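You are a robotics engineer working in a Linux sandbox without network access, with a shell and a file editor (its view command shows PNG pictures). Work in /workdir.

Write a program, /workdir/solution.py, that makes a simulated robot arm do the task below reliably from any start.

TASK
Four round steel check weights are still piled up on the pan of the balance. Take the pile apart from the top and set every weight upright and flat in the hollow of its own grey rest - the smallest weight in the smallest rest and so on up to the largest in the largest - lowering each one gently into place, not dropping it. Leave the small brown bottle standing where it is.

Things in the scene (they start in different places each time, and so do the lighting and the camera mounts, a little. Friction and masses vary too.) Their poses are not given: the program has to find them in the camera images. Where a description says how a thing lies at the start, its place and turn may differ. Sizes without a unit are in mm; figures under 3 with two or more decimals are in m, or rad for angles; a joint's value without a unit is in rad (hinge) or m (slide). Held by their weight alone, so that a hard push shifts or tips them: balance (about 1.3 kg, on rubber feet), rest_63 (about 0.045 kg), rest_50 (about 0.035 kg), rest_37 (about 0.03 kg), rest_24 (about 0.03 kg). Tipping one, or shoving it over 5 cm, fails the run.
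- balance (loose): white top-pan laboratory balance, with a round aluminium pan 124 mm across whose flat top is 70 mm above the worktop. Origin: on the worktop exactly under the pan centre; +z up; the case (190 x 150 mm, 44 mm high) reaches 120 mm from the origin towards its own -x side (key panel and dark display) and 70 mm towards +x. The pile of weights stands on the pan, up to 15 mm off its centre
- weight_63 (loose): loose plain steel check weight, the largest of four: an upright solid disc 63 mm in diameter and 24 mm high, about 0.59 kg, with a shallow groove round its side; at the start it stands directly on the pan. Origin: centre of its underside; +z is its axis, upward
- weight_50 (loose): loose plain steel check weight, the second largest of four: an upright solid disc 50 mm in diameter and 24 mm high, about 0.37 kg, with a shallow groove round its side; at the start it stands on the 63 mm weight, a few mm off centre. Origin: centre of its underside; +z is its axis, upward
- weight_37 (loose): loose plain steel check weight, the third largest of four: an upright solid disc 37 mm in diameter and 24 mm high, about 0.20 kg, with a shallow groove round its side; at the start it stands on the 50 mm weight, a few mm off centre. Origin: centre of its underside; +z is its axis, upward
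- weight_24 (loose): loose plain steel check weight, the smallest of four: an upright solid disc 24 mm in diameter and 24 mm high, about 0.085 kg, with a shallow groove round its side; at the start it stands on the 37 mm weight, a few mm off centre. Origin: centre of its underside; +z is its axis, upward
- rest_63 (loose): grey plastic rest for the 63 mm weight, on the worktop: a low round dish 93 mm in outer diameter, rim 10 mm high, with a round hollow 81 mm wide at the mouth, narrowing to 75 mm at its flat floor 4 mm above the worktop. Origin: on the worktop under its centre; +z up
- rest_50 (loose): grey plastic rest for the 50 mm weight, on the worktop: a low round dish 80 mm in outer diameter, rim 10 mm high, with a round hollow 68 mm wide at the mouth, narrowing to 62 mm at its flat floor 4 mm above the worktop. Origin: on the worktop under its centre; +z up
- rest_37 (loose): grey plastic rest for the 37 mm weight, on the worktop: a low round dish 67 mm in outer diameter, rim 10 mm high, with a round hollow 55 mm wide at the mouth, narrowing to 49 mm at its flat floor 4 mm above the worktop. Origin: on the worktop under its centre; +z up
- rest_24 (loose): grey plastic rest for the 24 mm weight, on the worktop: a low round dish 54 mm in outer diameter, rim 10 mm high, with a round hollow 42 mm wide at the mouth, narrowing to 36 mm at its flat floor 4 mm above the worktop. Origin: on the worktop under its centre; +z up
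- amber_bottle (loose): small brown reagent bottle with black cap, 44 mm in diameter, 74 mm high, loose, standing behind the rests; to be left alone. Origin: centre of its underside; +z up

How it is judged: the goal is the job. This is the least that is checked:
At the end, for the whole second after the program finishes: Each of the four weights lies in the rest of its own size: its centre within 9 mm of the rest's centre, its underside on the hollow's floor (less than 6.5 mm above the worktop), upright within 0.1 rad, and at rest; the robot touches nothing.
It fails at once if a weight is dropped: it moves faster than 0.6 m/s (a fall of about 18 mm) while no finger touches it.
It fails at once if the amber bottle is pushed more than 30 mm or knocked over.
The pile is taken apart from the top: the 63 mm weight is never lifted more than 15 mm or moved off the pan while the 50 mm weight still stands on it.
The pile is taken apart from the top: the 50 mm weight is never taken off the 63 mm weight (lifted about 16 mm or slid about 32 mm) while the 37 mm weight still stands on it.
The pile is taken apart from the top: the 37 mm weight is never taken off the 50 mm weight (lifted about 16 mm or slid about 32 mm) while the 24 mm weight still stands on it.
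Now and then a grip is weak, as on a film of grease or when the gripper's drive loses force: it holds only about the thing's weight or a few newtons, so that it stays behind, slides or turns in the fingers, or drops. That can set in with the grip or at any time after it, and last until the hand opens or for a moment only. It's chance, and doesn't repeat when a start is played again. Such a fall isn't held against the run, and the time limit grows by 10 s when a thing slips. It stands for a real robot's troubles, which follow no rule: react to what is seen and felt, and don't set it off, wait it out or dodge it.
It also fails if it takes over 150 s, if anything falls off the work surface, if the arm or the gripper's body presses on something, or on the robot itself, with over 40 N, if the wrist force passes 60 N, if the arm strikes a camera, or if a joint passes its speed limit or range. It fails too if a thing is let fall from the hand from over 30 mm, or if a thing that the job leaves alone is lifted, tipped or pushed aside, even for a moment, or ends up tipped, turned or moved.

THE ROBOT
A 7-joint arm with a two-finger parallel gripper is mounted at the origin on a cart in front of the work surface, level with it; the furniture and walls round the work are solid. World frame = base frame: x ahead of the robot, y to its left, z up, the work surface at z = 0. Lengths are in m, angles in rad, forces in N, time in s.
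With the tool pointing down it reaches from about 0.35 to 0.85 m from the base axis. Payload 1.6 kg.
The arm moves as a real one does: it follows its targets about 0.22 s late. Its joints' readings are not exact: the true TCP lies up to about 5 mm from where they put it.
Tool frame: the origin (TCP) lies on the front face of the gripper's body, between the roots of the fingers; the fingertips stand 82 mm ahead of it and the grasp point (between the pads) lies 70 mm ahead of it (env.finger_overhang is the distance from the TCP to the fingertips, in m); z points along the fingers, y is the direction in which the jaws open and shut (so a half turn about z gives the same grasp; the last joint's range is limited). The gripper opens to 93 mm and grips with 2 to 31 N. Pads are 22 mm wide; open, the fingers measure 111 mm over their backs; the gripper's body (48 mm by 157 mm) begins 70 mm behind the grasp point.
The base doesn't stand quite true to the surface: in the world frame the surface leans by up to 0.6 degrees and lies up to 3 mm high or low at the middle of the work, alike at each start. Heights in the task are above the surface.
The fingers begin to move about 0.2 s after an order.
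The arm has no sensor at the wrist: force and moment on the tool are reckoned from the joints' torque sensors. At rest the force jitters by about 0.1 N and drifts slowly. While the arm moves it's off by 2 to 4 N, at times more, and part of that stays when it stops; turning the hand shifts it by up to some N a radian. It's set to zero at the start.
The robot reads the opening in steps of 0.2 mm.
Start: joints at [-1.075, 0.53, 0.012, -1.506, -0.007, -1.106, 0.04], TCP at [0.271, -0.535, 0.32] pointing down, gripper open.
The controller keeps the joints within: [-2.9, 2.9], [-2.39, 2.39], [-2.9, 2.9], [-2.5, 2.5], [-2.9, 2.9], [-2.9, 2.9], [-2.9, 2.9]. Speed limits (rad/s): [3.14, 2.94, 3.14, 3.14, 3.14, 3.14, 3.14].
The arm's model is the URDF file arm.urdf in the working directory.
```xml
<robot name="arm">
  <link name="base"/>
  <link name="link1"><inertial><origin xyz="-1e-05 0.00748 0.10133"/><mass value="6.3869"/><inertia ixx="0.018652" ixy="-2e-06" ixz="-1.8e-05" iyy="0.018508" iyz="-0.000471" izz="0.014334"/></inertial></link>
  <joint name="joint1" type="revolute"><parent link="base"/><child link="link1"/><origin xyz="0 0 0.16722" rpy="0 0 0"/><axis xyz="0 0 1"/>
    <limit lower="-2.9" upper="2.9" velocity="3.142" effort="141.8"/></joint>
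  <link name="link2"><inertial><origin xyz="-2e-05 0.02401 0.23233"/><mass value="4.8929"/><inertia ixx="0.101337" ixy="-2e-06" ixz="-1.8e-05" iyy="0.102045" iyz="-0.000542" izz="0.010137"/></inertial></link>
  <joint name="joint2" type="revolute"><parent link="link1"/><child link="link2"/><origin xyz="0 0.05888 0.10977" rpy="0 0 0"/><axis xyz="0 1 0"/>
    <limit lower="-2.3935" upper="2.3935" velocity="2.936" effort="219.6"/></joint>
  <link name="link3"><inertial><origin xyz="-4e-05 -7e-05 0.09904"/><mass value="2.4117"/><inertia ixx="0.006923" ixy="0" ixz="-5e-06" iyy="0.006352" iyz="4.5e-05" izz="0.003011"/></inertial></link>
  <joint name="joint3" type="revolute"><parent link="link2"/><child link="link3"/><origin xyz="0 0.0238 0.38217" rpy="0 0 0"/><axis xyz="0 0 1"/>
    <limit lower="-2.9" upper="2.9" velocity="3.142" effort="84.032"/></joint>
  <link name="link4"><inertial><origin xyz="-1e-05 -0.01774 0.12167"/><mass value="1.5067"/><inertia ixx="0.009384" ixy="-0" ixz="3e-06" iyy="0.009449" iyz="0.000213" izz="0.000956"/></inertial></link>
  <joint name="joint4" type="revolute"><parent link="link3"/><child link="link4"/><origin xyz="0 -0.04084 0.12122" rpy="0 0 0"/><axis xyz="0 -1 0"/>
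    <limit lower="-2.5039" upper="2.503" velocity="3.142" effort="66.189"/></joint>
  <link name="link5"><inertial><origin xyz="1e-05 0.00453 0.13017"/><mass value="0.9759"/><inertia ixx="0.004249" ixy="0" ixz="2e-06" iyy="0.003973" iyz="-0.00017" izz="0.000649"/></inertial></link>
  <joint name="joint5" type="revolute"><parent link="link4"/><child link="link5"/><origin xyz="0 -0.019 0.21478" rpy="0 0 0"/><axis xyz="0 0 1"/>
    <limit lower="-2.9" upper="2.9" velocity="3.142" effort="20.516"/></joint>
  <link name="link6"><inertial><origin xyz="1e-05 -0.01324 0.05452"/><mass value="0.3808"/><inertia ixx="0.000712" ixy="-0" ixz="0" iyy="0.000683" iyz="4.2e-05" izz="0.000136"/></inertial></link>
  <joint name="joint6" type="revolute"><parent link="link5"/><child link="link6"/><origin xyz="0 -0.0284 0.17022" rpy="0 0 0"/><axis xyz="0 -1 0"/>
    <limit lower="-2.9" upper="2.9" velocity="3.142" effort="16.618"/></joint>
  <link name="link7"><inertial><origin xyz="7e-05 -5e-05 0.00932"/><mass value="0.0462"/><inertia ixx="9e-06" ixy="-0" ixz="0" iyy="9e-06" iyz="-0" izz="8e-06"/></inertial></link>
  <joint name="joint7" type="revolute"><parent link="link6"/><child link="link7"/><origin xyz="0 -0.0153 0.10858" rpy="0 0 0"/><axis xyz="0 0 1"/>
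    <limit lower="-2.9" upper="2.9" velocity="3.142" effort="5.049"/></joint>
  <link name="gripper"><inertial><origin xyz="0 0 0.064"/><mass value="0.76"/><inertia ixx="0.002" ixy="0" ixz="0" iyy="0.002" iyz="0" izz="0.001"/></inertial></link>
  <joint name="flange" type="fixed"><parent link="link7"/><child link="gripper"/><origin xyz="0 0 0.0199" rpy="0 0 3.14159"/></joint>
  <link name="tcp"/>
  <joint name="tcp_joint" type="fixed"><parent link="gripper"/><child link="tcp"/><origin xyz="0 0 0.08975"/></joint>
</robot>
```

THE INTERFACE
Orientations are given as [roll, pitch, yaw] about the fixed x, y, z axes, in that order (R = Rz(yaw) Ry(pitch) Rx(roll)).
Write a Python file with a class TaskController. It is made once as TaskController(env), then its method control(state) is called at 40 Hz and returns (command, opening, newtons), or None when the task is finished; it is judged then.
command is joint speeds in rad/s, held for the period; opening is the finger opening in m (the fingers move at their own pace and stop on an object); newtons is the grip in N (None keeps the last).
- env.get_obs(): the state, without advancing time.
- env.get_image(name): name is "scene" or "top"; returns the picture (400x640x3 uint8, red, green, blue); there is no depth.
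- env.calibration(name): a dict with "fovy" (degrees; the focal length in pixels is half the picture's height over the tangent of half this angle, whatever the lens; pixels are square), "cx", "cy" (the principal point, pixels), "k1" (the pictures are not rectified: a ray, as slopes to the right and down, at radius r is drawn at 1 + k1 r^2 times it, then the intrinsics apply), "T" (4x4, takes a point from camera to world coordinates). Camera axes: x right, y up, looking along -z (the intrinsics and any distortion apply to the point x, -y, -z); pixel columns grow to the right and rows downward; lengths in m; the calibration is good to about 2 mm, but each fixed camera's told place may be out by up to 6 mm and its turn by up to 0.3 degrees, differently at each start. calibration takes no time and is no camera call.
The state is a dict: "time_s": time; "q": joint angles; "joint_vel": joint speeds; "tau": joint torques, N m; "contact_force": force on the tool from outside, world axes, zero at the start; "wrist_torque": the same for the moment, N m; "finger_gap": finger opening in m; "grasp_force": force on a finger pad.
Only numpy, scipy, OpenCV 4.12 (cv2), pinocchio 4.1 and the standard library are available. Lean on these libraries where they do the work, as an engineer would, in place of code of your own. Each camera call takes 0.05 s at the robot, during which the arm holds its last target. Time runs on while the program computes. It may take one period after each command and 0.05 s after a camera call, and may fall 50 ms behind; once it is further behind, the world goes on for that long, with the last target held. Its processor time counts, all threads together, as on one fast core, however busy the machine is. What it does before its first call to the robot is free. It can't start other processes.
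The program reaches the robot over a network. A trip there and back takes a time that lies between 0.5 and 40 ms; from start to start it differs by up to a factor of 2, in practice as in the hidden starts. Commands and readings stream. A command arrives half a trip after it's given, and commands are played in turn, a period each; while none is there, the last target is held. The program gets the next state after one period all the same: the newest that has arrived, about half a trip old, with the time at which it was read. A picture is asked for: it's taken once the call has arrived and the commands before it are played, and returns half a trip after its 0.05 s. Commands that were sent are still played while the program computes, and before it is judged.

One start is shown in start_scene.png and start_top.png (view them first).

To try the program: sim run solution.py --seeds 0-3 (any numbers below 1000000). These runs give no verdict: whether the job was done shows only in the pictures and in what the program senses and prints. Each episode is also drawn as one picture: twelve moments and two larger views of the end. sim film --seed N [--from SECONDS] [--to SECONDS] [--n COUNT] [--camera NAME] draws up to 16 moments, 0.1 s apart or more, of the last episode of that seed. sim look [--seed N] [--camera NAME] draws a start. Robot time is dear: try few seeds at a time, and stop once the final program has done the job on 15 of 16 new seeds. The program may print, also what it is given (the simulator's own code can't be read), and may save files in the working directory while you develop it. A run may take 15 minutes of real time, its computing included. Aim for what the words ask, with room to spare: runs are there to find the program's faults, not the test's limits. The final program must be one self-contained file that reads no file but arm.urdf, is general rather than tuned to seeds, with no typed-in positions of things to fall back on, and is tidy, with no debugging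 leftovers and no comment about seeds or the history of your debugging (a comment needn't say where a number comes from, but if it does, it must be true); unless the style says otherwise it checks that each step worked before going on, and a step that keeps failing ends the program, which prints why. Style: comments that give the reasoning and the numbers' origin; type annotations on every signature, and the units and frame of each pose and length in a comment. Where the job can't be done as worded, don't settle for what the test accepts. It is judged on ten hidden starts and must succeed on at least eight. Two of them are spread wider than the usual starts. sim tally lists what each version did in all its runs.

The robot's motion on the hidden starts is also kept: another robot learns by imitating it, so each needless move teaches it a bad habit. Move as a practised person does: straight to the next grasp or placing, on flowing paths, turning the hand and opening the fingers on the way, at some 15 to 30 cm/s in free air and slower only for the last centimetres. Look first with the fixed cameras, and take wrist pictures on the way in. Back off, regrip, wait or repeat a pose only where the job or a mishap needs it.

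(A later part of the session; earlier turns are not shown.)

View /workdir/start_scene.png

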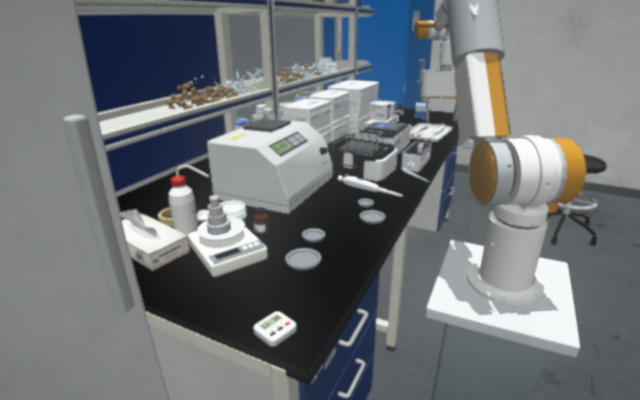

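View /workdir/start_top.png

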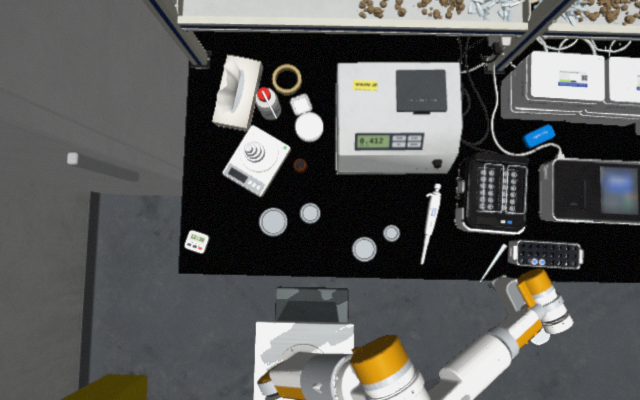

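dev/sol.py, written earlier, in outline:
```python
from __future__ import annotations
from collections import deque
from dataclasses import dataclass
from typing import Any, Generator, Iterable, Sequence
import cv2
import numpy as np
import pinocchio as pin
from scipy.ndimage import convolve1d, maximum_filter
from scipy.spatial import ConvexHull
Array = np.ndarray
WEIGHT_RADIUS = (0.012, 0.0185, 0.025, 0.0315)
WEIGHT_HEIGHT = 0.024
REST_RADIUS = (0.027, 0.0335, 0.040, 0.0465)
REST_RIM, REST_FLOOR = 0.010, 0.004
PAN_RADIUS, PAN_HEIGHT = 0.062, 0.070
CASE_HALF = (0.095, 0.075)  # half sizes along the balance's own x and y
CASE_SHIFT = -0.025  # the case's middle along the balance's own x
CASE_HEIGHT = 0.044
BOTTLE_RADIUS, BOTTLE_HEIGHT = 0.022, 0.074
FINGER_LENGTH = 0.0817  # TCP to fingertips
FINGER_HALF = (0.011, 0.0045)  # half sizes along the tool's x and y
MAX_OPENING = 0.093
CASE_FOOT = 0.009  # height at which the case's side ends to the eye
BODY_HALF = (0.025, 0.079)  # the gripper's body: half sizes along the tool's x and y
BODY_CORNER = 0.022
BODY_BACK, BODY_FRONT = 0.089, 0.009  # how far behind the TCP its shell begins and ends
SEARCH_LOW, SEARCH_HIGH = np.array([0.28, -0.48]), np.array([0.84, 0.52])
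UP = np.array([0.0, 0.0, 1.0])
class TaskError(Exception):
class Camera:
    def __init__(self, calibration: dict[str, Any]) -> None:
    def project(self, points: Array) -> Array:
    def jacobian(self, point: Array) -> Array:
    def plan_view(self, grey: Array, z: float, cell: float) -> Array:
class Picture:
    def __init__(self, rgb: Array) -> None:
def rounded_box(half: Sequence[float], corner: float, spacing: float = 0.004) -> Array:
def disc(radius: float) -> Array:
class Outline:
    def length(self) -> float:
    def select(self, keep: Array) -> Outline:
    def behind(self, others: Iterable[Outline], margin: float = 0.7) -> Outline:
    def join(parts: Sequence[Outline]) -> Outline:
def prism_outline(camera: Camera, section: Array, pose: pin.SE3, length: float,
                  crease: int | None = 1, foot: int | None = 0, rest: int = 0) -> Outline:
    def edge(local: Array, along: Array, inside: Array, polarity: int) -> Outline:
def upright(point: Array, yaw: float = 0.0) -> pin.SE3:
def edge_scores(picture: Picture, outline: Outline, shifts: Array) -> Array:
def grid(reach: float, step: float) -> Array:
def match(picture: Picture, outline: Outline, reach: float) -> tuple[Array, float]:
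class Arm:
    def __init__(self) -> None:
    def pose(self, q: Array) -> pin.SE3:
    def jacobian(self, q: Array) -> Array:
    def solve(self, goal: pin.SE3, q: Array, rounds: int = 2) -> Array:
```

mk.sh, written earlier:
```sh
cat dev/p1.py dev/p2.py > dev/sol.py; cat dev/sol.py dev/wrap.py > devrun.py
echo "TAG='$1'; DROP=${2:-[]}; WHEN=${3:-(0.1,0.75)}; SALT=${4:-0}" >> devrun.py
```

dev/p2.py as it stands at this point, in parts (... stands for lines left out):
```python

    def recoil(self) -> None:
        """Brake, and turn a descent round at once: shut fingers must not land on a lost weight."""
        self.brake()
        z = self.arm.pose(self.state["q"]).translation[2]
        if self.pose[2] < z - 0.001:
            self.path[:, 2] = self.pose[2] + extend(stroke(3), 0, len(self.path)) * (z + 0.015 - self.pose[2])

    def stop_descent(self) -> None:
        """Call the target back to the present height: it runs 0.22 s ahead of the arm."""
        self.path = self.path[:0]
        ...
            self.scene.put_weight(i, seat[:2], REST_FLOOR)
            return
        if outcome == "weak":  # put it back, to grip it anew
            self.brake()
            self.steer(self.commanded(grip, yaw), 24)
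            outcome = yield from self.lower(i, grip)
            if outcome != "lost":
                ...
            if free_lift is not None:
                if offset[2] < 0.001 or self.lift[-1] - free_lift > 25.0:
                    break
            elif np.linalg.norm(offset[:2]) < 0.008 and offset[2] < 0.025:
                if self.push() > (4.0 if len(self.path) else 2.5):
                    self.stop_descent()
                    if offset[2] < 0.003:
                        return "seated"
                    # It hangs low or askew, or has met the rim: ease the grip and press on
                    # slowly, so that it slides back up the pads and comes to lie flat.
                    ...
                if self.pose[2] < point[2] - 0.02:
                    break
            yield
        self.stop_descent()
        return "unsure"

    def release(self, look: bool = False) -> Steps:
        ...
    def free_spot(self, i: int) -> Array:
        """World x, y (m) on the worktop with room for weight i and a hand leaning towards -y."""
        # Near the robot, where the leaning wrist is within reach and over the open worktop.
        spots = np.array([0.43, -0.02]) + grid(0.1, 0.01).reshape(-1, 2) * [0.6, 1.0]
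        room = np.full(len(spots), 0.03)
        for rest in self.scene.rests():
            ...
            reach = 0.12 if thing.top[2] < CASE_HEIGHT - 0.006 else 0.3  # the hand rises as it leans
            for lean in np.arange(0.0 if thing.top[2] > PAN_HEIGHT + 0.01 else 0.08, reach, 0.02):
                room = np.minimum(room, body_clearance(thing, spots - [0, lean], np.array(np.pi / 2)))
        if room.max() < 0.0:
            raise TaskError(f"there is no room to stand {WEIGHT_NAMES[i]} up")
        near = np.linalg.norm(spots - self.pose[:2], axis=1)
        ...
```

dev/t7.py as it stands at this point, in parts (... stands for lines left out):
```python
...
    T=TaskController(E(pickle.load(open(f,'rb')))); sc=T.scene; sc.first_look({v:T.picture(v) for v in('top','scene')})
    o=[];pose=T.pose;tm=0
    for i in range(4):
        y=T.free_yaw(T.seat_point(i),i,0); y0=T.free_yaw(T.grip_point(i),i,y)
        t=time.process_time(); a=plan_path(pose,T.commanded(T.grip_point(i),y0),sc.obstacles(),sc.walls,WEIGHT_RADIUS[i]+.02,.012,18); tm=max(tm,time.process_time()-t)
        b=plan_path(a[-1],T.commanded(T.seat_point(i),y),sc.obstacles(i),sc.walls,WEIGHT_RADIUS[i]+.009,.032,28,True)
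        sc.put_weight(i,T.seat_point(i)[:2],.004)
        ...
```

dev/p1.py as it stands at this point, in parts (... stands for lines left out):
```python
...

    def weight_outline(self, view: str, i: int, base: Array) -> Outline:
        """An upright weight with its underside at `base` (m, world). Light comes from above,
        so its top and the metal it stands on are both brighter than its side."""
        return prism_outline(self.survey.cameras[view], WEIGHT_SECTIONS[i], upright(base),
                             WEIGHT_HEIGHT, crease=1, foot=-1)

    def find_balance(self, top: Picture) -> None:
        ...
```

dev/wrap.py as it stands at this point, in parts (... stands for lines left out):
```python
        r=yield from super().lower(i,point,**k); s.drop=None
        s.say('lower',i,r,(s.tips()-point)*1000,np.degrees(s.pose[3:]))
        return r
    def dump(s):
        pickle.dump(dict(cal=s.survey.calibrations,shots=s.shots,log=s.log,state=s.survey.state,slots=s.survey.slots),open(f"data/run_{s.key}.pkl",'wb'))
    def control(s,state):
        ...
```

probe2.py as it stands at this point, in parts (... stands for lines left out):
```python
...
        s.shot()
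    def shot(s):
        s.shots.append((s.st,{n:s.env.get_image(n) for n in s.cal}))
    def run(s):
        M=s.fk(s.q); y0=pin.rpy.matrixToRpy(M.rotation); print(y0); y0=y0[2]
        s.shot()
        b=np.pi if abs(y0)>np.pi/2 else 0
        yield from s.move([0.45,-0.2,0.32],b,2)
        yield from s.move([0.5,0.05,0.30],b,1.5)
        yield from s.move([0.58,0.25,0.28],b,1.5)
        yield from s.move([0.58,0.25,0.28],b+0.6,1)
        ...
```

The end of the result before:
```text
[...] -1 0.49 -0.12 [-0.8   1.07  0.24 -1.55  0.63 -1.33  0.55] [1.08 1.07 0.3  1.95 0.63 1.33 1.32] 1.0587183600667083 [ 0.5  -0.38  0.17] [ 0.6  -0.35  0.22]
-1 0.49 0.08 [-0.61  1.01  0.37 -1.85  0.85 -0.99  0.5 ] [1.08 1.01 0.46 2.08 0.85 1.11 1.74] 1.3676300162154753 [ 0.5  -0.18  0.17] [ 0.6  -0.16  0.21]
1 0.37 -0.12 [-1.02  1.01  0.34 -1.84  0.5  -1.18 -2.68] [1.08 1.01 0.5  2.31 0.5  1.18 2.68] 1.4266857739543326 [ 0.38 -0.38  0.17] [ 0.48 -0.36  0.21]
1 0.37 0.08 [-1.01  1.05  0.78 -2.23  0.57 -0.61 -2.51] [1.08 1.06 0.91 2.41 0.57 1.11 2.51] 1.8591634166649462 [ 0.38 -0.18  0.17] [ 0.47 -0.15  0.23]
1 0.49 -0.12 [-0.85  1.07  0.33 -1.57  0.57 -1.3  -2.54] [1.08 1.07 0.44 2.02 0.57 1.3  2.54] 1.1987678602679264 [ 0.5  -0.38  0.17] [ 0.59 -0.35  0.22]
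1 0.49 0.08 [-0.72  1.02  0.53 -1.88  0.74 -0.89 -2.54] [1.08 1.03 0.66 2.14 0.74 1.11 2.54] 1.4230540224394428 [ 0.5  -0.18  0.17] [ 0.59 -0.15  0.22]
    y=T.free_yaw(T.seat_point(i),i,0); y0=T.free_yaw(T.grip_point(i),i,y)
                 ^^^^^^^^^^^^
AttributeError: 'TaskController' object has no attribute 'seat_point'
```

```bash
cd /workdir; python3 - <<'E'
s=open('dev/p2.py').read()
s=s.replace("np.array([0.43, -0.02]) + grid(0.1, 0.01).reshape(-1, 2) * [0.6, 1.0]","np.array([0.42, -0.02]) + grid(0.12, 0.01).reshape(-1, 2) * [0.3, 1.0]")
s=s.replace("if room.max() < 0.0:","if room.max() < -0.005:")
open('dev/p2.py','w').write(s)
s=open('dev/t7.py').read()
s=s.replace("T.seat_point(i)","T.survey.point(REST_NAMES[i],.014)").replace("T.grip_point(i)","T.survey.point(WEIGHT_NAMES[i],PILE_LEVEL[i]+.01)").replace(".032,28",".032,34")
s=s.replace("        y=T.free","        if i<2:\n            sp=T.free_spot(i); o.append(f'{sp} {min(r.distance(sp) for r in sc.rests())-WEIGHT_RADIUS[i]:.3f}')\n        y=T.free")
open('dev/t7.py','w').write(s)
E
sh mk.sh c [0,1] "(0.15,0.45)"; OMP_NUM_THREADS=1 python3 dev/t7.py | head -16; sim run devrun.py --seeds 10,12,14,15 | sed 's/np.float64//g'
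```

```text
0 3 0.006 [ 0.384 -0.14 ] 0.130 | y0/0 T3.8/3.2 v0.31 a1.4 w27 | [ 0.384 -0.14 ] 0.124 | y0/0 T2.8/2.2 v0.30 a1.4 w25 | y0/0 T1.8/2.7 v0.30 a1.3 w23 | y0/0 T2.2/2.1 v0.28 a1.4 w22
1 3 0.006 [ 0.384 -0.14 ] 0.053 | y0/0 T3.6/2.3 v0.32 a1.4 w108 | [ 0.408 -0.14 ] 0.047 | y0/0 T1.8/2.7 v0.32 a1.2 w97 | y0/0 T2.3/3.1 v0.30 a1.3 w96 | y0/0 T2.6/3.2 v0.30 a1.5 w92
2 3 0.006 [ 0.384 -0.14 ] 0.052 | y0/0 T3.9/2.6 v0.30 a1.4 w96 | [ 0.384 -0.14 ] 0.045 | y0/0 T2.2/2.1 v0.30 a1.5 w50 | y0/0 T1.7/2.9 v0.31 a1.4 w42 | y0/0 T2.4/2.2 v0.28 a1.4 w43
3 3 0.006 [ 0.384 -0.14 ] 0.062 | y0/0 T3.8/2.2 v0.32 a1.4 w44 | [ 0.384 -0.14 ] 0.056 | y0/0 T1.8/3.0 v0.32 a1.2 w44 | y0/0 T2.6/2.4 v0.30 a1.4 w90 | y0/0 T1.9/2.8 v0.29 a1.3 w36
4 3 0.006 [ 0.384 -0.14 ] 0.050 | y0/0 T4.0/3.1 v0.30 a1.4 w97 | [ 0.384 -0.03 ] 0.092 | y0/0 T2.6/2.2 v0.30 a1.3 w48 | y0/0 T1.8/2.6 v0.30 a1.3 w48 | y0/0 T2.3/3.4 v0.29 a1.4 w77
5 3 0.006 [ 0.384 -0.14 ] 0.052 | y0/0 T3.8/2.9 v0.30 a1.4 w34 | [ 0.384 -0.13 ] 0.054 | y0/0 T2.5/2.1 v0.32 a1.3 w35 | y-35/-35 T1.6/2.5 v0.32 a1.2 w23 | y0/0 T1.9/3.1 v0.29 a1.3 w23
6 3 0.005 [ 0.384 -0.14 ] 0.054 | y0/0 T3.2/2.4 v0.30 a1.5 w127 | [ 0.384 -0.05 ] 0.097 | y0/0 T2.0/2.2 v0.32 a1.3 w42 | y0/0 T1.6/2.0 v0.32 a1.4 w42 | y0/0 T1.5/2.7 v0.32 a1.3 w84
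7 3 0.006 [ 0.384 -0.14 ] 0.069 | y0/0 T4.0/3.2 v0.30 a1.4 w45 | [ 0.384 -0.14 ] 0.063 | y0/0 T2.7/2.4 v0.30 a1.3 w46 | y0/0 T1.9/2.7 v0.30 a1.3 w105 | y0/0 T2.3/3.5 v0.30 a1.4 w49
8 3 0.006 [ 0.384 -0.14 ] 0.079 | y0/0 T3.5/2.6 v0.30 a1.4 w49 | [ 0.384 -0.14 ] 0.072 | y-30/-30 T2.1/2.1 v0.32 a1.3 w23 | y0/0 T1.6/2.9 v0.32 a1.2 w23 | y0/0 T2.4/2.0 v0.29 a1.5 w90
9 3 0.006 [ 0.384 -0.09 ] 0.051 | y0/0 T4.2/3.0 v0.30 a1.4 w114 | [0.384 0.05 ] 0.136 | y0/0 T2.5/3.1 v0.29 a1.3 w34 | y0/0 T2.5/3.8 v0.30 a1.3 w34 | y0/0 T3.4/3.2 v0.29 a1.5 w124
10 3 0.006 [ 0.384 -0.14 ] 0.061 | y0/0 T4.0/3.4 v0.30 a1.4 w103 | [0.384 0.04 ] 0.052 | y0/0 T3.0/3.0 v0.30 a1.4 w76 | y0/0 T2.5/2.7 v0.26 a1.4 w23 | y0/0 T2.2/2.6 v0.30 a1.3 w23
11 3 0.005 [ 0.384 -0.14 ] 0.065 | y0/0 T3.3/2.4 v0.32 a1.4 w51 | [ 0.384 -0.14 ] 0.058 | y0/0 T1.9/2.5 v0.32 a1.2 w51 | y0/0 T2.0/1.9 v0.31 a1.6 w62 | y0/0 T1.6/2.6 v0.29 a1.4 w46
12 3 0.006 [ 0.384 -0.13 ] 0.048 | y0/0 T3.9/2.4 v0.32 a1.4 w72 | [ 0.384 -0.12 ] 0.051 | y0/0 T1.9/3.1 v0.32 a1.2 w27 | y0/0 T2.6/2.5 v0.30 a1.4 w27 | y0/0 T2.1/3.2 v0.29 a1.3 w35
13 3 0.006 [0.384 0.   ] 0.051 | y0/0 T4.0/2.2 v0.32 a1.4 w103 | [0.384 0.01 ] 0.054 | y0/0 T1.8/2.9 v0.32 a1.2 w102 | y-35/-35 T2.4/2.6 v0.26 a1.3 w26 | y0/0 T2.1/3.2 v0.30 a1.3 w26
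14 3 0.006 [ 0.384 -0.14 ] 0.099 | y0/0 T4.0/3.5 v0.30 a1.4 w71 | [ 0.384 -0.11 ] 0.096 | y0/0 T3.0/2.0 v0.31 a1.6 w71 | y0/0 T1.7/2.9 v0.31 a1.4 w46 | y0/0 T2.5/2.5 v0.30 a1.5 w45
15 3 0.006 [ 0.384 -0.1  ] 0.049 | y0/0 T3.6/2.9 v0.30 a1.4 w149 | [ 0.384 -0.04 ] 0.046 | y0/0 T2.5/2.1 v0.32 a1.4 w133 | y0/0 T1.6/2.0 v0.32 a1.3 w133 | y0/0 T1.5/2.6 v0.30 a1.3 w113
seed 10: ran (84.88 s, 3.34 s of it while the program computed)
  peaks (forces smoothed over 0.04 s; joint_speed as a share of its limit): {'wrist_N': 11.38, 'joint_speed': 0.46}
  printed:
    key c13480
    6.3 lower 0 lost [ 99.  464.3 146.4] [0. 0.]
    10.6 stray 0 [ 585.6 -140.3   -1.6] 0.0 (40, 5.89, (0.2617993877991494), [4.93, 5.89], 2.98)
    19.3 lower 0 seated [ 0.4 -0.3  1.3] [-90.  62.]
    24.1 stray 0 [ 403.7 -147.7   -1.1] 0.0 (34, 6.77, None, [6.77, 5.62], 2.72)
    27.5 lower 0 weak [-55.9 126.8  -3.9] [0. 0.]
    27.8 lower 0 lost [-0.2  0.3 13.2] [0. 0.]
    29.1 glimpse False (np.float32(2.0825932), array([-4.2, 13.3]))
    31.5 stray 0 [ 403.7 -145.6   -0.6] 0.0 (37, 6.9, None, [6.9, 5.63], 2.74)
    36.9 lower 0 seated [ 0.6 -0.4  0.6] [0. 0.]
    41.9 lower 1 lost [ 37.6 316.6 106.6] [0. 0.]
    46.1 stray 1 [552.3 188.5  -3.4] 0.0 (45, 5.64, (1.0471975511965976), [4.48, 5.64], 2.73)
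    56.7 lower 1 seated [ 0.5 -0.1  0.6] [-90.  62.]
    62.5 stray 1 [454.   93.7  -3.1] 0.0 (46, 7.1, None, [7.1, 4.46], 2.71)
    69.5 lower 1 seated [ 0.7 -0.2  0.3] [0. 0.]
    76.0 lower 2 seated [ 0.7 -0.6  0.1] [-15.   0.]
    82.2 lower 3 seated [ 0.7 -0.1 -0.1] [0. 0.]
seed 12: ran (62.4 s, 2.55 s of it while the program computed)
  peaks (forces smoothed over 0.04 s; joint_speed as a share of its limit): {'wrist_N': 10.48, 'joint_speed': 0.23}
  printed:
    key c33293
    6.4 lower 0 lost [ 57.5  51.  122.4] [0. 0.]
    10.7 stray 0 [628.4 108.2  -2.1] 0.0 (32, 6.51, (0.5235987755982988), [5.9, 6.51], 3.1)
    17.6 lower 0 seated [0.8 0.1 1. ] [-65.   0.]
    21.4 stray 0 [453.7 102.   -2.2] 0.0 (32, 6.71, (0.5235987755982988), [5.93, 6.71], 2.8)
    25.5 lower 0 seated [ 2.2  1.9 -6.1] [21.  0.]
    31.2 stray 0 [454.  101.3  -1.3] 0.0 (33, 6.75, (0.2617993877991494), [5.9, 6.75], 2.79)
    35.3 lower 0 seated [ 2.2  1.2 -5.6] [21.  0.]
    41.0 stray 0 [453.7 100.6  -1.1] 0.0 (33, 6.72, (0.2617993877991494), [5.93, 6.72], 2.78)
    45.0 lower 0 seated [ 1.8  0.5 -5.6] [21.  0.]
    50.8 stray 0 [454.  100.2  -0.9] 0.0 (33, 6.68, (0.2617993877991494), [5.94, 6.68], 2.8)
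    54.8 lower 0 seated [ 2.1  0.2 -5.5] [21.  0.]
    60.6 stray 0 [454.4  99.7  -0.8] 0.0 (34, 6.72, (0.2617993877991494), [5.99, 6.72], 2.78)
    Stopped: weight_24 was not in its rest after 6 attempts
seed 14: ran (48.85 s, 2.48 s of it while the program computed)
  peaks (forces smoothed over 0.04 s; joint_speed as a share of its limit): {'wrist_N': 13.12, 'joint_speed': 0.26}
  printed:
    key c86121
    6.3 lower 0 lost [155.8 465.1 147.6] [0. 0.]
    10.7 stray 0 [ 568.7 -102.7   -1.8] 0.0 (74, 6.69, None, [6.69, 5.6], 3.49)
    17.4 lower 0 seated [0.  0.  0.8] [20.  0.]
    22.3 lower 1 lost [117.9  90.7 126.7] [0. 0.]
    26.8 stray 1 [610.5 -20.1   0.9] 0.0 (65, 6.97, None, [6.97, 4.83], 3.32)
    33.8 lower 1 seated [0.8 0.2 0.2] [-25.   0.]
    39.8 lower 2 seated [ 0.4 -0.7 -0.9] [0. 0.]
    46.2 lower 3 seated [ 0.6 -0.1 -0.9] [0. 0.]
seed 15: ran (45.69 s, 1.24 s of it while the program computed)
  peaks (forces smoothed over 0.04 s; joint_speed as a share of its limit): {'wrist_N': 13.27, 'joint_speed': 0.42}
  printed:
    key c23777
    6.1 lower 0 lost [111.4 277.9 125. ] [0. 0.]
    9.9 stray 0 [510.1 118.4  -2.7] 0.0 (31, 5.11, None, [5.11, 4.86], 2.58)
    17.6 lower 0 seated [ 0.4 -0.1  1.5] [70.  0.]
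    22.0 lower 1 lost [ 29.3  88.7 114.6] [0. 0.]
    25.9 stray 1 [506.4 105.9  -2.8] 0.0 (44, 8.26, None, [8.26, 5.25], 3.18)
    32.8 lower 1 seated [0.4 0.  1. ] [55.  0.]
    37.7 lower 2 seated [0.8 0.1 0.3] [0. 0.]
    43.1 lower 3 seated [ 0.6 -0.5  0.1] [0. 0.]
seed 10 drawn, picture: /workdir/pics/film_38_10.png
seed 12 drawn, picture: /workdir/pics/film_38_12.png
seed 14 drawn, picture: /workdir/pics/film_38_14.png
seed 15 drawn, picture: /workdir/pics/film_38_15.png
4 run
```

```bash
cd /workdir; python3 - <<'E'
s=open('dev/p2.py').read()
s=s.replace("elif np.linalg.norm(offset[:2]) < 0.008 and offset[2] < 0.025:","elif len(self.path) < RATE and np.linalg.norm(offset[:2]) < 0.008 and offset[2] < 0.025:")
s=s.replace('''            self.brake()
            self.steer(self.commanded(grip, yaw), 24)
''','''            self.stop_descent()
            self.steer(self.commanded(grip, yaw), 8 + round(abs(self.tips()[2] - grip[2]) / 0.025 * RATE))
''')
s=s.replace("stop_descent","halt")
open('dev/p2.py','w').write(s)
s=open('dev/p1.py').read()
s=s.replace('''        so its top and the metal it stands on are both brighter than its side."""''','''        so its top is brighter than its side, and so is the metal it stands on in the pile."""''')
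s=s.replace("WEIGHT_HEIGHT, crease=1, foot=-1)","WEIGHT_HEIGHT, crease=1, foot=-1 if base[2] > CASE_HEIGHT else None)")
open('dev/p1.py','w').write(s)
s=open('dev/wrap.py').read()
s=s.replace("    def dump(s):",'''    def run(s):
        yield from super().run()
        s.say('done'); s.end=s.state['time_s']
        s.path=plan_path(s.pose,s.lookout,s.scene.obstacles(),s.scene.walls,.05,.03,8)
        yield from s.finish_path(.3)
    def dump(s):''')
open('dev/wrap.py','w').write(s)
E
cat > dev/ev.py <<'E'
import sys,pickle,glob; sys.path.insert(0,'dev')
from sol import *
np.set_printoptions(precision=1,suppress=True,linewidth=200)
rows=[]
for f in sorted(glob.glob(f'data/run_{sys.argv[1]}*')):
    R=pickle.load(open(f,'rb')); S=R['shots']; sv=Survey(Arm(),R['cal']); sc=Scene(sv); sc.first_look({s[0]:Picture(s[1]) for s in S[:2]})
    P={s[0]:Picture(s[1]) for s in S[-2:]}; old=[sv.point(n) for n in REST_NAMES]; sc.follow_rests(P['top']); o=[];ims=[]
    for i in range(4):
        b=sv.point(REST_NAMES[i],.004); g=grid(.012,.0004).reshape(-1,2); s=sc.stray_scores(P,i,b[:2]+g,.004,None); off=g[s.argmax()]
        o.append(f"{np.linalg.norm(off)*1000:.1f}mm(s{s.max():.1f},rest {np.linalg.norm(sv.point(REST_NAMES[i])-old[i])*1000:.0f})")
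        for v in P: ims.append(cv2.resize(cv2.getRectSubPix(P[v].rgb,(36,36),tuple(sv.cameras[v].project(b+.012*UP))),(230,230),interpolation=cv2.INTER_CUBIC)[:,:,::-1])
    print(f[9:-4],*o); t=np.hstack(ims).copy(); cv2.putText(t,f[9:-4],(5,220),0,.6,(0,255,255)); rows.append(t)
cv2.imwrite('z.png',np.vstack(rows[:9]))
E
sh mk.sh d [0,1,2,3] "(0.0,0.12)";  sim run devrun.py --seeds 20-21 | sed 's/np.float..//g' | grep -v drawn
sh mk.sh d [0,1,2,3] "(0.6,0.85)";  sim run devrun.py --seeds 13,22,23 | sed 's/np.float..//g'| grep -v drawn
sh mk.sh d [0,1] "(0.15,0.45)";  sim run devrun.py --seeds 12,24,25 | sed 's/np.float..//g'| grep -v drawn; python3 dev/ev.py d
```

View /workdir/z.png

```text
seed 20: stopped at 31.96 s: the force at the wrist passed 60 N (31.96 s, 0.18 s of it while the program computed)
  peaks (forces smoothed over 0.04 s; joint_speed as a share of its limit): {'wrist_N': 60.63, 'joint_speed': 0.36}
  printed:
    key d87892
    4.7 lower 0 weak [ 78.8 104.  139.4] [0. 0.]
    5.0 lower 0 seated [0.5 0.1 0.9] [0. 0.]
    8.5 lower 0 seated [ 0.8 -0.   1.2] [0. 0.]
    11.2 lower 1 weak [ 80.5 405.9 113.8] [0. 0.]
    11.7 lower 1 seated [0.1 0.  0. ] [0. 0.]
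    15.8 lower 1 seated [ 0.5 -0.5  0.8] [0. 0.]
    19.1 lower 2 weak [ -7.4 158.6  90. ] [0. 0.]
    19.6 lower 2 seated [-0.2  0.3 -0.1] [0. 0.]
    20.9 lower 2 lost [ -8.  157.8 103.6] [0. 0.]
    22.1 glimpse True ((3.4999156), array([0. , 1.4]))
    25.9 lower 2 seated [ 0.8 -0.1  0.3] [0. 0.]
    28.2 lower 3 weak [-252.3  104.    63.6] [-30.   0.]
    28.7 lower 3 seated [0.  0.1 0. ] [-30.   0.]
seed 21: ran (40.23 s, 0.2 s of it while the program computed)
  peaks (forces smoothed over 0.04 s; joint_speed as a share of its limit): {'wrist_N': 13.67, 'joint_speed': 0.26}
  printed:
    key d13032
    5.2 lower 0 weak [206.1 106.9 138.6] [0. 0.]
    5.7 lower 0 seated [0.4 0.1 0.2] [0. 0.]
    9.3 lower 0 seated [ 0.7  0.1 -0.6] [0. 0.]
    12.0 lower 1 weak [106.4 375.9 114. ] [0. 0.]
    12.6 lower 1 seated [0.4 0.1 0.1] [0. 0.]
    17.8 lower 1 unsure [ 1.8 -0.3  1. ] [0. 0.]
    19.1 glimpse True ((3.0047634), array([-2.1,  3.5]))
    21.9 lower 2 weak [161.5 477.1  89.7] [0. 0.]
    22.4 lower 2 seated [ 0.1  0.2 -0. ] [0. 0.]
    26.8 lower 2 seated [ 1.  -0.5  0.5] [0. 0.]
    30.6 lower 3 weak [ 85.3 251.   66.1] [0. 0.]
    30.9 lower 3 seated [-0.2  0.2  2.5] [0. 0.]
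    34.5 lower 3 seated [ 0.7 -0.1  0. ] [0. 0.]
    35.7 done
2 run
seed 13: ran (60.38 s, 1.38 s of it while the program computed)
  peaks (forces smoothed over 0.04 s; joint_speed as a share of its limit): {'wrist_N': 13.71, 'joint_speed': 0.34}
  printed:
    key d25902
    8.7 lower 0 unsure [1.8 0.2 0.9] [0. 0.]
    9.9 glimpse True ((3.8046563), array([-2.1,  2.8]))
    14.2 lower 1 lost [16.6 20.4 30.9] [0. 0.]
    17.7 stray 1 [446.4 -33.7  -2.2] 0.0 (47, 7.65, None, [7.65, 4.73], 2.64)
    23.4 lower 1 seated [-0.   0.   0.7] [40.  0.]
    28.7 lower 2 lost [ 0.9  0.7 25.2] [-35.   0.]
    29.7 glimpse False ((3.5184321), array([14., 14.]))
    33.0 stray 2 [664.   28.6  -1.4] 0.004 (57, 5.68, None, [5.68, 0], 1.81)
    39.9 lower 2 unsure [ 0.6 -0.  -3.6] [-65.   0.]
    41.2 glimpse False ((2.362939), array([-14., -14.]))
    41.2 glimpse True ((2.8263566), array([1.4, 0. ]))
    46.0 lower 3 lost [25.2 67.5 30.4] [0. 0.]
    49.1 stray 3 [ 520.7 -162.    -0.3] 0.004 (72, 6.16, None, [6.16, 0], 1.72)
    54.8 lower 3 unsure [ 1.4 -1.2  0.9] [0. 0.]
    56.1 glimpse True ((4.3477006), array([-2.8,  2.8]))
    56.6 done
seed 22: ran (57.92 s, 2.28 s of it while the program computed)
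  peaks (forces smoothed over 0.04 s; joint_speed as a share of its limit): {'wrist_N': 51.88, 'joint_speed': 0.27}
  printed:
    key d46962
    7.2 lower 0 unsure [ 2.4  2.5 21.4] [0. 0.]
    8.3 glimpse True ((3.0567858), array([-2.8, -5.6]))
    11.3 stray 0 [535.7 -62.1  -2.6] 0.004 (48, 4.69, None, [4.69, 3.55], 2.88)
    18.9 lower 1 unsure [ 1.6  0.3 12.2] [0. 0.]
    20.1 glimpse True ((2.7187593), array([-7. ,  2.8]))
    22.8 stray 1 [443.6 -71.3  -2.6] 0.004 (58, 5.17, None, [5.17, 3.63], 3.42)
    30.7 lower 2 lost [ 1.6 34.4 29.4] [0. 0.]
    33.8 stray 2 [ 558.3 -240.    -1.6] 0.0 (67, 7.15, None, [7.15, 0], 1.81)
    38.7 lower 2 seated [ 0.6 -0.3  0.7] [-25.   0.]
    44.5 lower 3 lost [ 42.4 107.8  48.2] [0. 0.]
    47.6 stray 3 [ 489.3 -124.6   -1.3] 0.0 (66, 7.17, None, [7.17, 0], 2.01)
    53.0 lower 3 seated [ 0.8 -0.3  0.5] [-65.   0.]
    54.2 done
seed 23: ran (61.95 s, 1.82 s of it while the program computed)
  peaks (forces smoothed over 0.04 s; joint_speed as a share of its limit): {'wrist_N': 13.21, 'joint_speed': 0.18}
  printed:
    key d56417
    9.7 lower 0 unsure [ 1.4 -0.3  0.9] [0. 0.]
    10.9 glimpse True ((4.5153356), array([-4.2,  5.6]))
    13.7 stray 0 [ 511.9 -120.7   -2.2] 0.004 (41, 5.19, None, [5.19, 4.54], 3.02)
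    20.6 lower 1 lost [ 0.7  1.4 16.8] [0. 0.]
    21.8 glimpse True ((3.855421), array([-2.8,  0.7]))
    25.9 lower 2 lost [ 6.7  9.  29.2] [0. 0.]
    26.9 glimpse True ((2.2360775), array([0.7, 7. ]))
    29.6 stray 2 [452.4  -6.7  -2.7] 0.004 (70, 5.62, None, [5.62, 0], 2.84)
    35.5 lower 2 unsure [ 0.6 -0.6  0.9] [0. 0.]
    36.8 glimpse True ((3.7271535), array([-4.2,  5.6]))
    39.6 stray 2 [431.4 -57.   -1.6] 0.004 (60, 4.64, None, [4.64, 0], 1.67)
    46.2 lower 3 lost [ 17.2 166.7  48.2] [0. 0.]
    49.5 stray 3 [ 550.7 -155.3   -1.1] 0.004 (66, 5.51, None, [5.51, 0], 2.51)
    55.5 lower 3 unsure [ 1.2 -0.4  0.9] [0. 0.]
    56.8 glimpse True ((3.5361075), array([-2.8,  9.1]))
    59.0 stray 3 [ 528.3 -290.3   -0.2] 0.004 (65, 4.54, None, [4.54, 0], 2.38)
    59.7 done
3 run
seed 12: ran (76.24 s, 2.25 s of it while the program computed)
  peaks (forces smoothed over 0.04 s; joint_speed as a share of its limit): {'wrist_N': 10.47, 'joint_speed': 0.46}
  printed:
    key d33293
    6.4 lower 0 lost [ 57.5  51.  122.4] [0. 0.]
    10.7 stray 0 [628.4 108.2  -2.1] 0.0 (32, 6.51, (0.5235987755982988), [5.9, 6.51], 3.1)
    17.6 lower 0 seated [0.8 0.1 1. ] [-65.   0.]
    21.4 stray 0 [453.7 102.   -2.1] 0.0 (32, 6.75, (0.5235987755982988), [5.94, 6.75], 2.8)
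    30.8 lower 0 seated [ 0.5  0.  -1.7] [-90.  62.]
    36.5 stray 0 [452.6  93.   -1.3] 0.0 (31, 7.93, None, [7.93, 6.42], 2.79)
    42.3 lower 0 seated [0.6 0.1 1.4] [0. 0.]
    46.5 lower 1 lost [ 70.7 229.6  75.8] [0. 0.]
    50.2 stray 1 [579.8 102.9  -1.6] 0.0 (54, 7.75, None, [7.75, 5.03], 3.36)
    58.1 lower 1 seated [ 0.6 -0.3  0. ] [10.  0.]
    64.6 lower 2 seated [ 0.6 -0.2 -0.6] [0. 0.]
    71.4 lower 3 seated [ 0.5 -0.3 -1.8] [0. 0.]
    72.6 done
seed 24: ran (73.4 s, 7.52 s of it while the program computed)
  peaks (forces smoothed over 0.04 s; joint_speed as a share of its limit): {'wrist_N': 11.89, 'joint_speed': 0.52}
  printed:
    key d09462
    5.8 lower 0 lost [ 83.1 289.5 150.2] [0. 0.]
    9.5 stray 0 [468.7 -35.1  -1.5] 0.0 (66, 6.74, (0.2617993877991494), [6.01, 6.74], 3.42)
    18.7 lower 0 seated [ 0.5 -0.1  0.5] [-90.  62.]
    24.4 stray 0 [385.   80.1  -1.8] 0.0 (67, 7.8, None, [7.8, 6.17], 3.05)
    31.6 lower 0 seated [ 0.6 -0.3  0.1] [0. 0.]
    36.5 lower 1 lost [-21.2 115.8  79.5] [0. 0.]
    40.1 stray 1 [ 422.2 -217.5    0.1] 0.004 (66, 3.85, (-1.3089969389957472), [3.71, 3.85], 3.71)
    43.6 fetch failed 1 0.019479
    46.3 stray 1 [ 420.1 -218.2   -0.2] 0.004 (64, 3.83, (-1.0471975511965976), [3.71, 3.83], 3.71)
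    49.7 fetch failed 1 0.019177000000000003
    52.5 stray 1 [ 420.5 -218.2   -0.3] 0.004 (64, 3.8, (-1.0471975511965976), [3.71, 3.8], 3.71)
    55.9 fetch failed 1 0.019177000000000003
    58.6 stray 1 [ 421.2 -217.9   -0.3] 0.004 (61, 3.79, (-1.0471975511965976), [3.71, 3.79], 3.71)
    62.1 fetch failed 1 0.018875000000000003
    64.8 stray 1 [ 420.8 -218.2   -0.5] 0.004 (61, 3.83, (-1.0471975511965976), [3.72, 3.83], 3.71)
    68.2 fetch failed 1 0.019328
    71.0 stray 1 [ 426.2 -219.8   -0.6] 0.004 (69, 3.99, (-1.3089969389957472), [3.71, 3.99], 3.71)
    Stopped: weight_37 was not in its rest after 6 attempts
seed 25: ran (51.73 s, 1.74 s of it while the program computed)
  peaks (forces smoothed over 0.04 s; joint_speed as a share of its limit): {'wrist_N': 10.0, 'joint_speed': 0.3}
  printed:
    key d41925
    6.5 lower 0 lost [24.4 23.9 73.5] [0. 0.]
    10.6 stray 0 [643.2  74.3  -2.6] 0.0 (43, 7.17, None, [7.17, 5.73], 3.45)
    17.5 lower 0 seated [0.8 0.  0.8] [-70.   0.]
    21.4 lower 1 lost [ 77.8 258.   64.7] [0. 0.]
    25.1 stray 1 [604.5   9.9  -3. ] 0.0 (56, 6.7, None, [6.7, 4.93], 3.68)
    29.8 lower 1 weak [ 95.6 289.8  -3.5] [0. 0.]
    30.9 lower 1 unsure [ 0.6 -0.  -3.6] [0. 0.]
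    34.6 lower 1 seated [ 0.6 -0.4  0.6] [0. 0.]
    40.7 lower 2 seated [ 0.8 -0.1  0.4] [0. 0.]
    46.5 lower 3 seated [ 0.7 -0.2  0.2] [0. 0.]
    47.7 done
3 run
d09462 3.3mm(s4.9,rest 3) 15.6mm(s3.1,rest 0) 15.6mm(s3.2,rest 23) 17.0mm(s2.8,rest 0)
d13032 2.8mm(s4.1,rest 0) 1.4mm(s5.1,rest 0) 1.3mm(s5.0,rest 0) 2.4mm(s5.3,rest 0)
d25902 2.0mm(s4.7,rest 0) 2.4mm(s5.2,rest 0) 2.8mm(s5.3,rest 2) 3.6mm(s5.4,rest 2)
d33293 1.6mm(s5.5,rest 5) 2.3mm(s5.8,rest 0) 1.4mm(s5.6,rest 0) 2.0mm(s5.6,rest 0)
d41925 2.6mm(s4.9,rest 0) 0.4mm(s5.0,rest 0) 0.8mm(s5.1,rest 0) 1.6mm(s5.5,rest 0)
d46962 3.7mm(s4.7,rest 7) 4.5mm(s5.1,rest 2) 3.4mm(s5.2,rest 0) 2.4mm(s5.4,rest 0)
d56417 2.7mm(s5.2,rest 0) 1.3mm(s4.5,rest 0) 1.7mm(s4.6,rest 5) 3.3mm(s4.7,rest 0)
```

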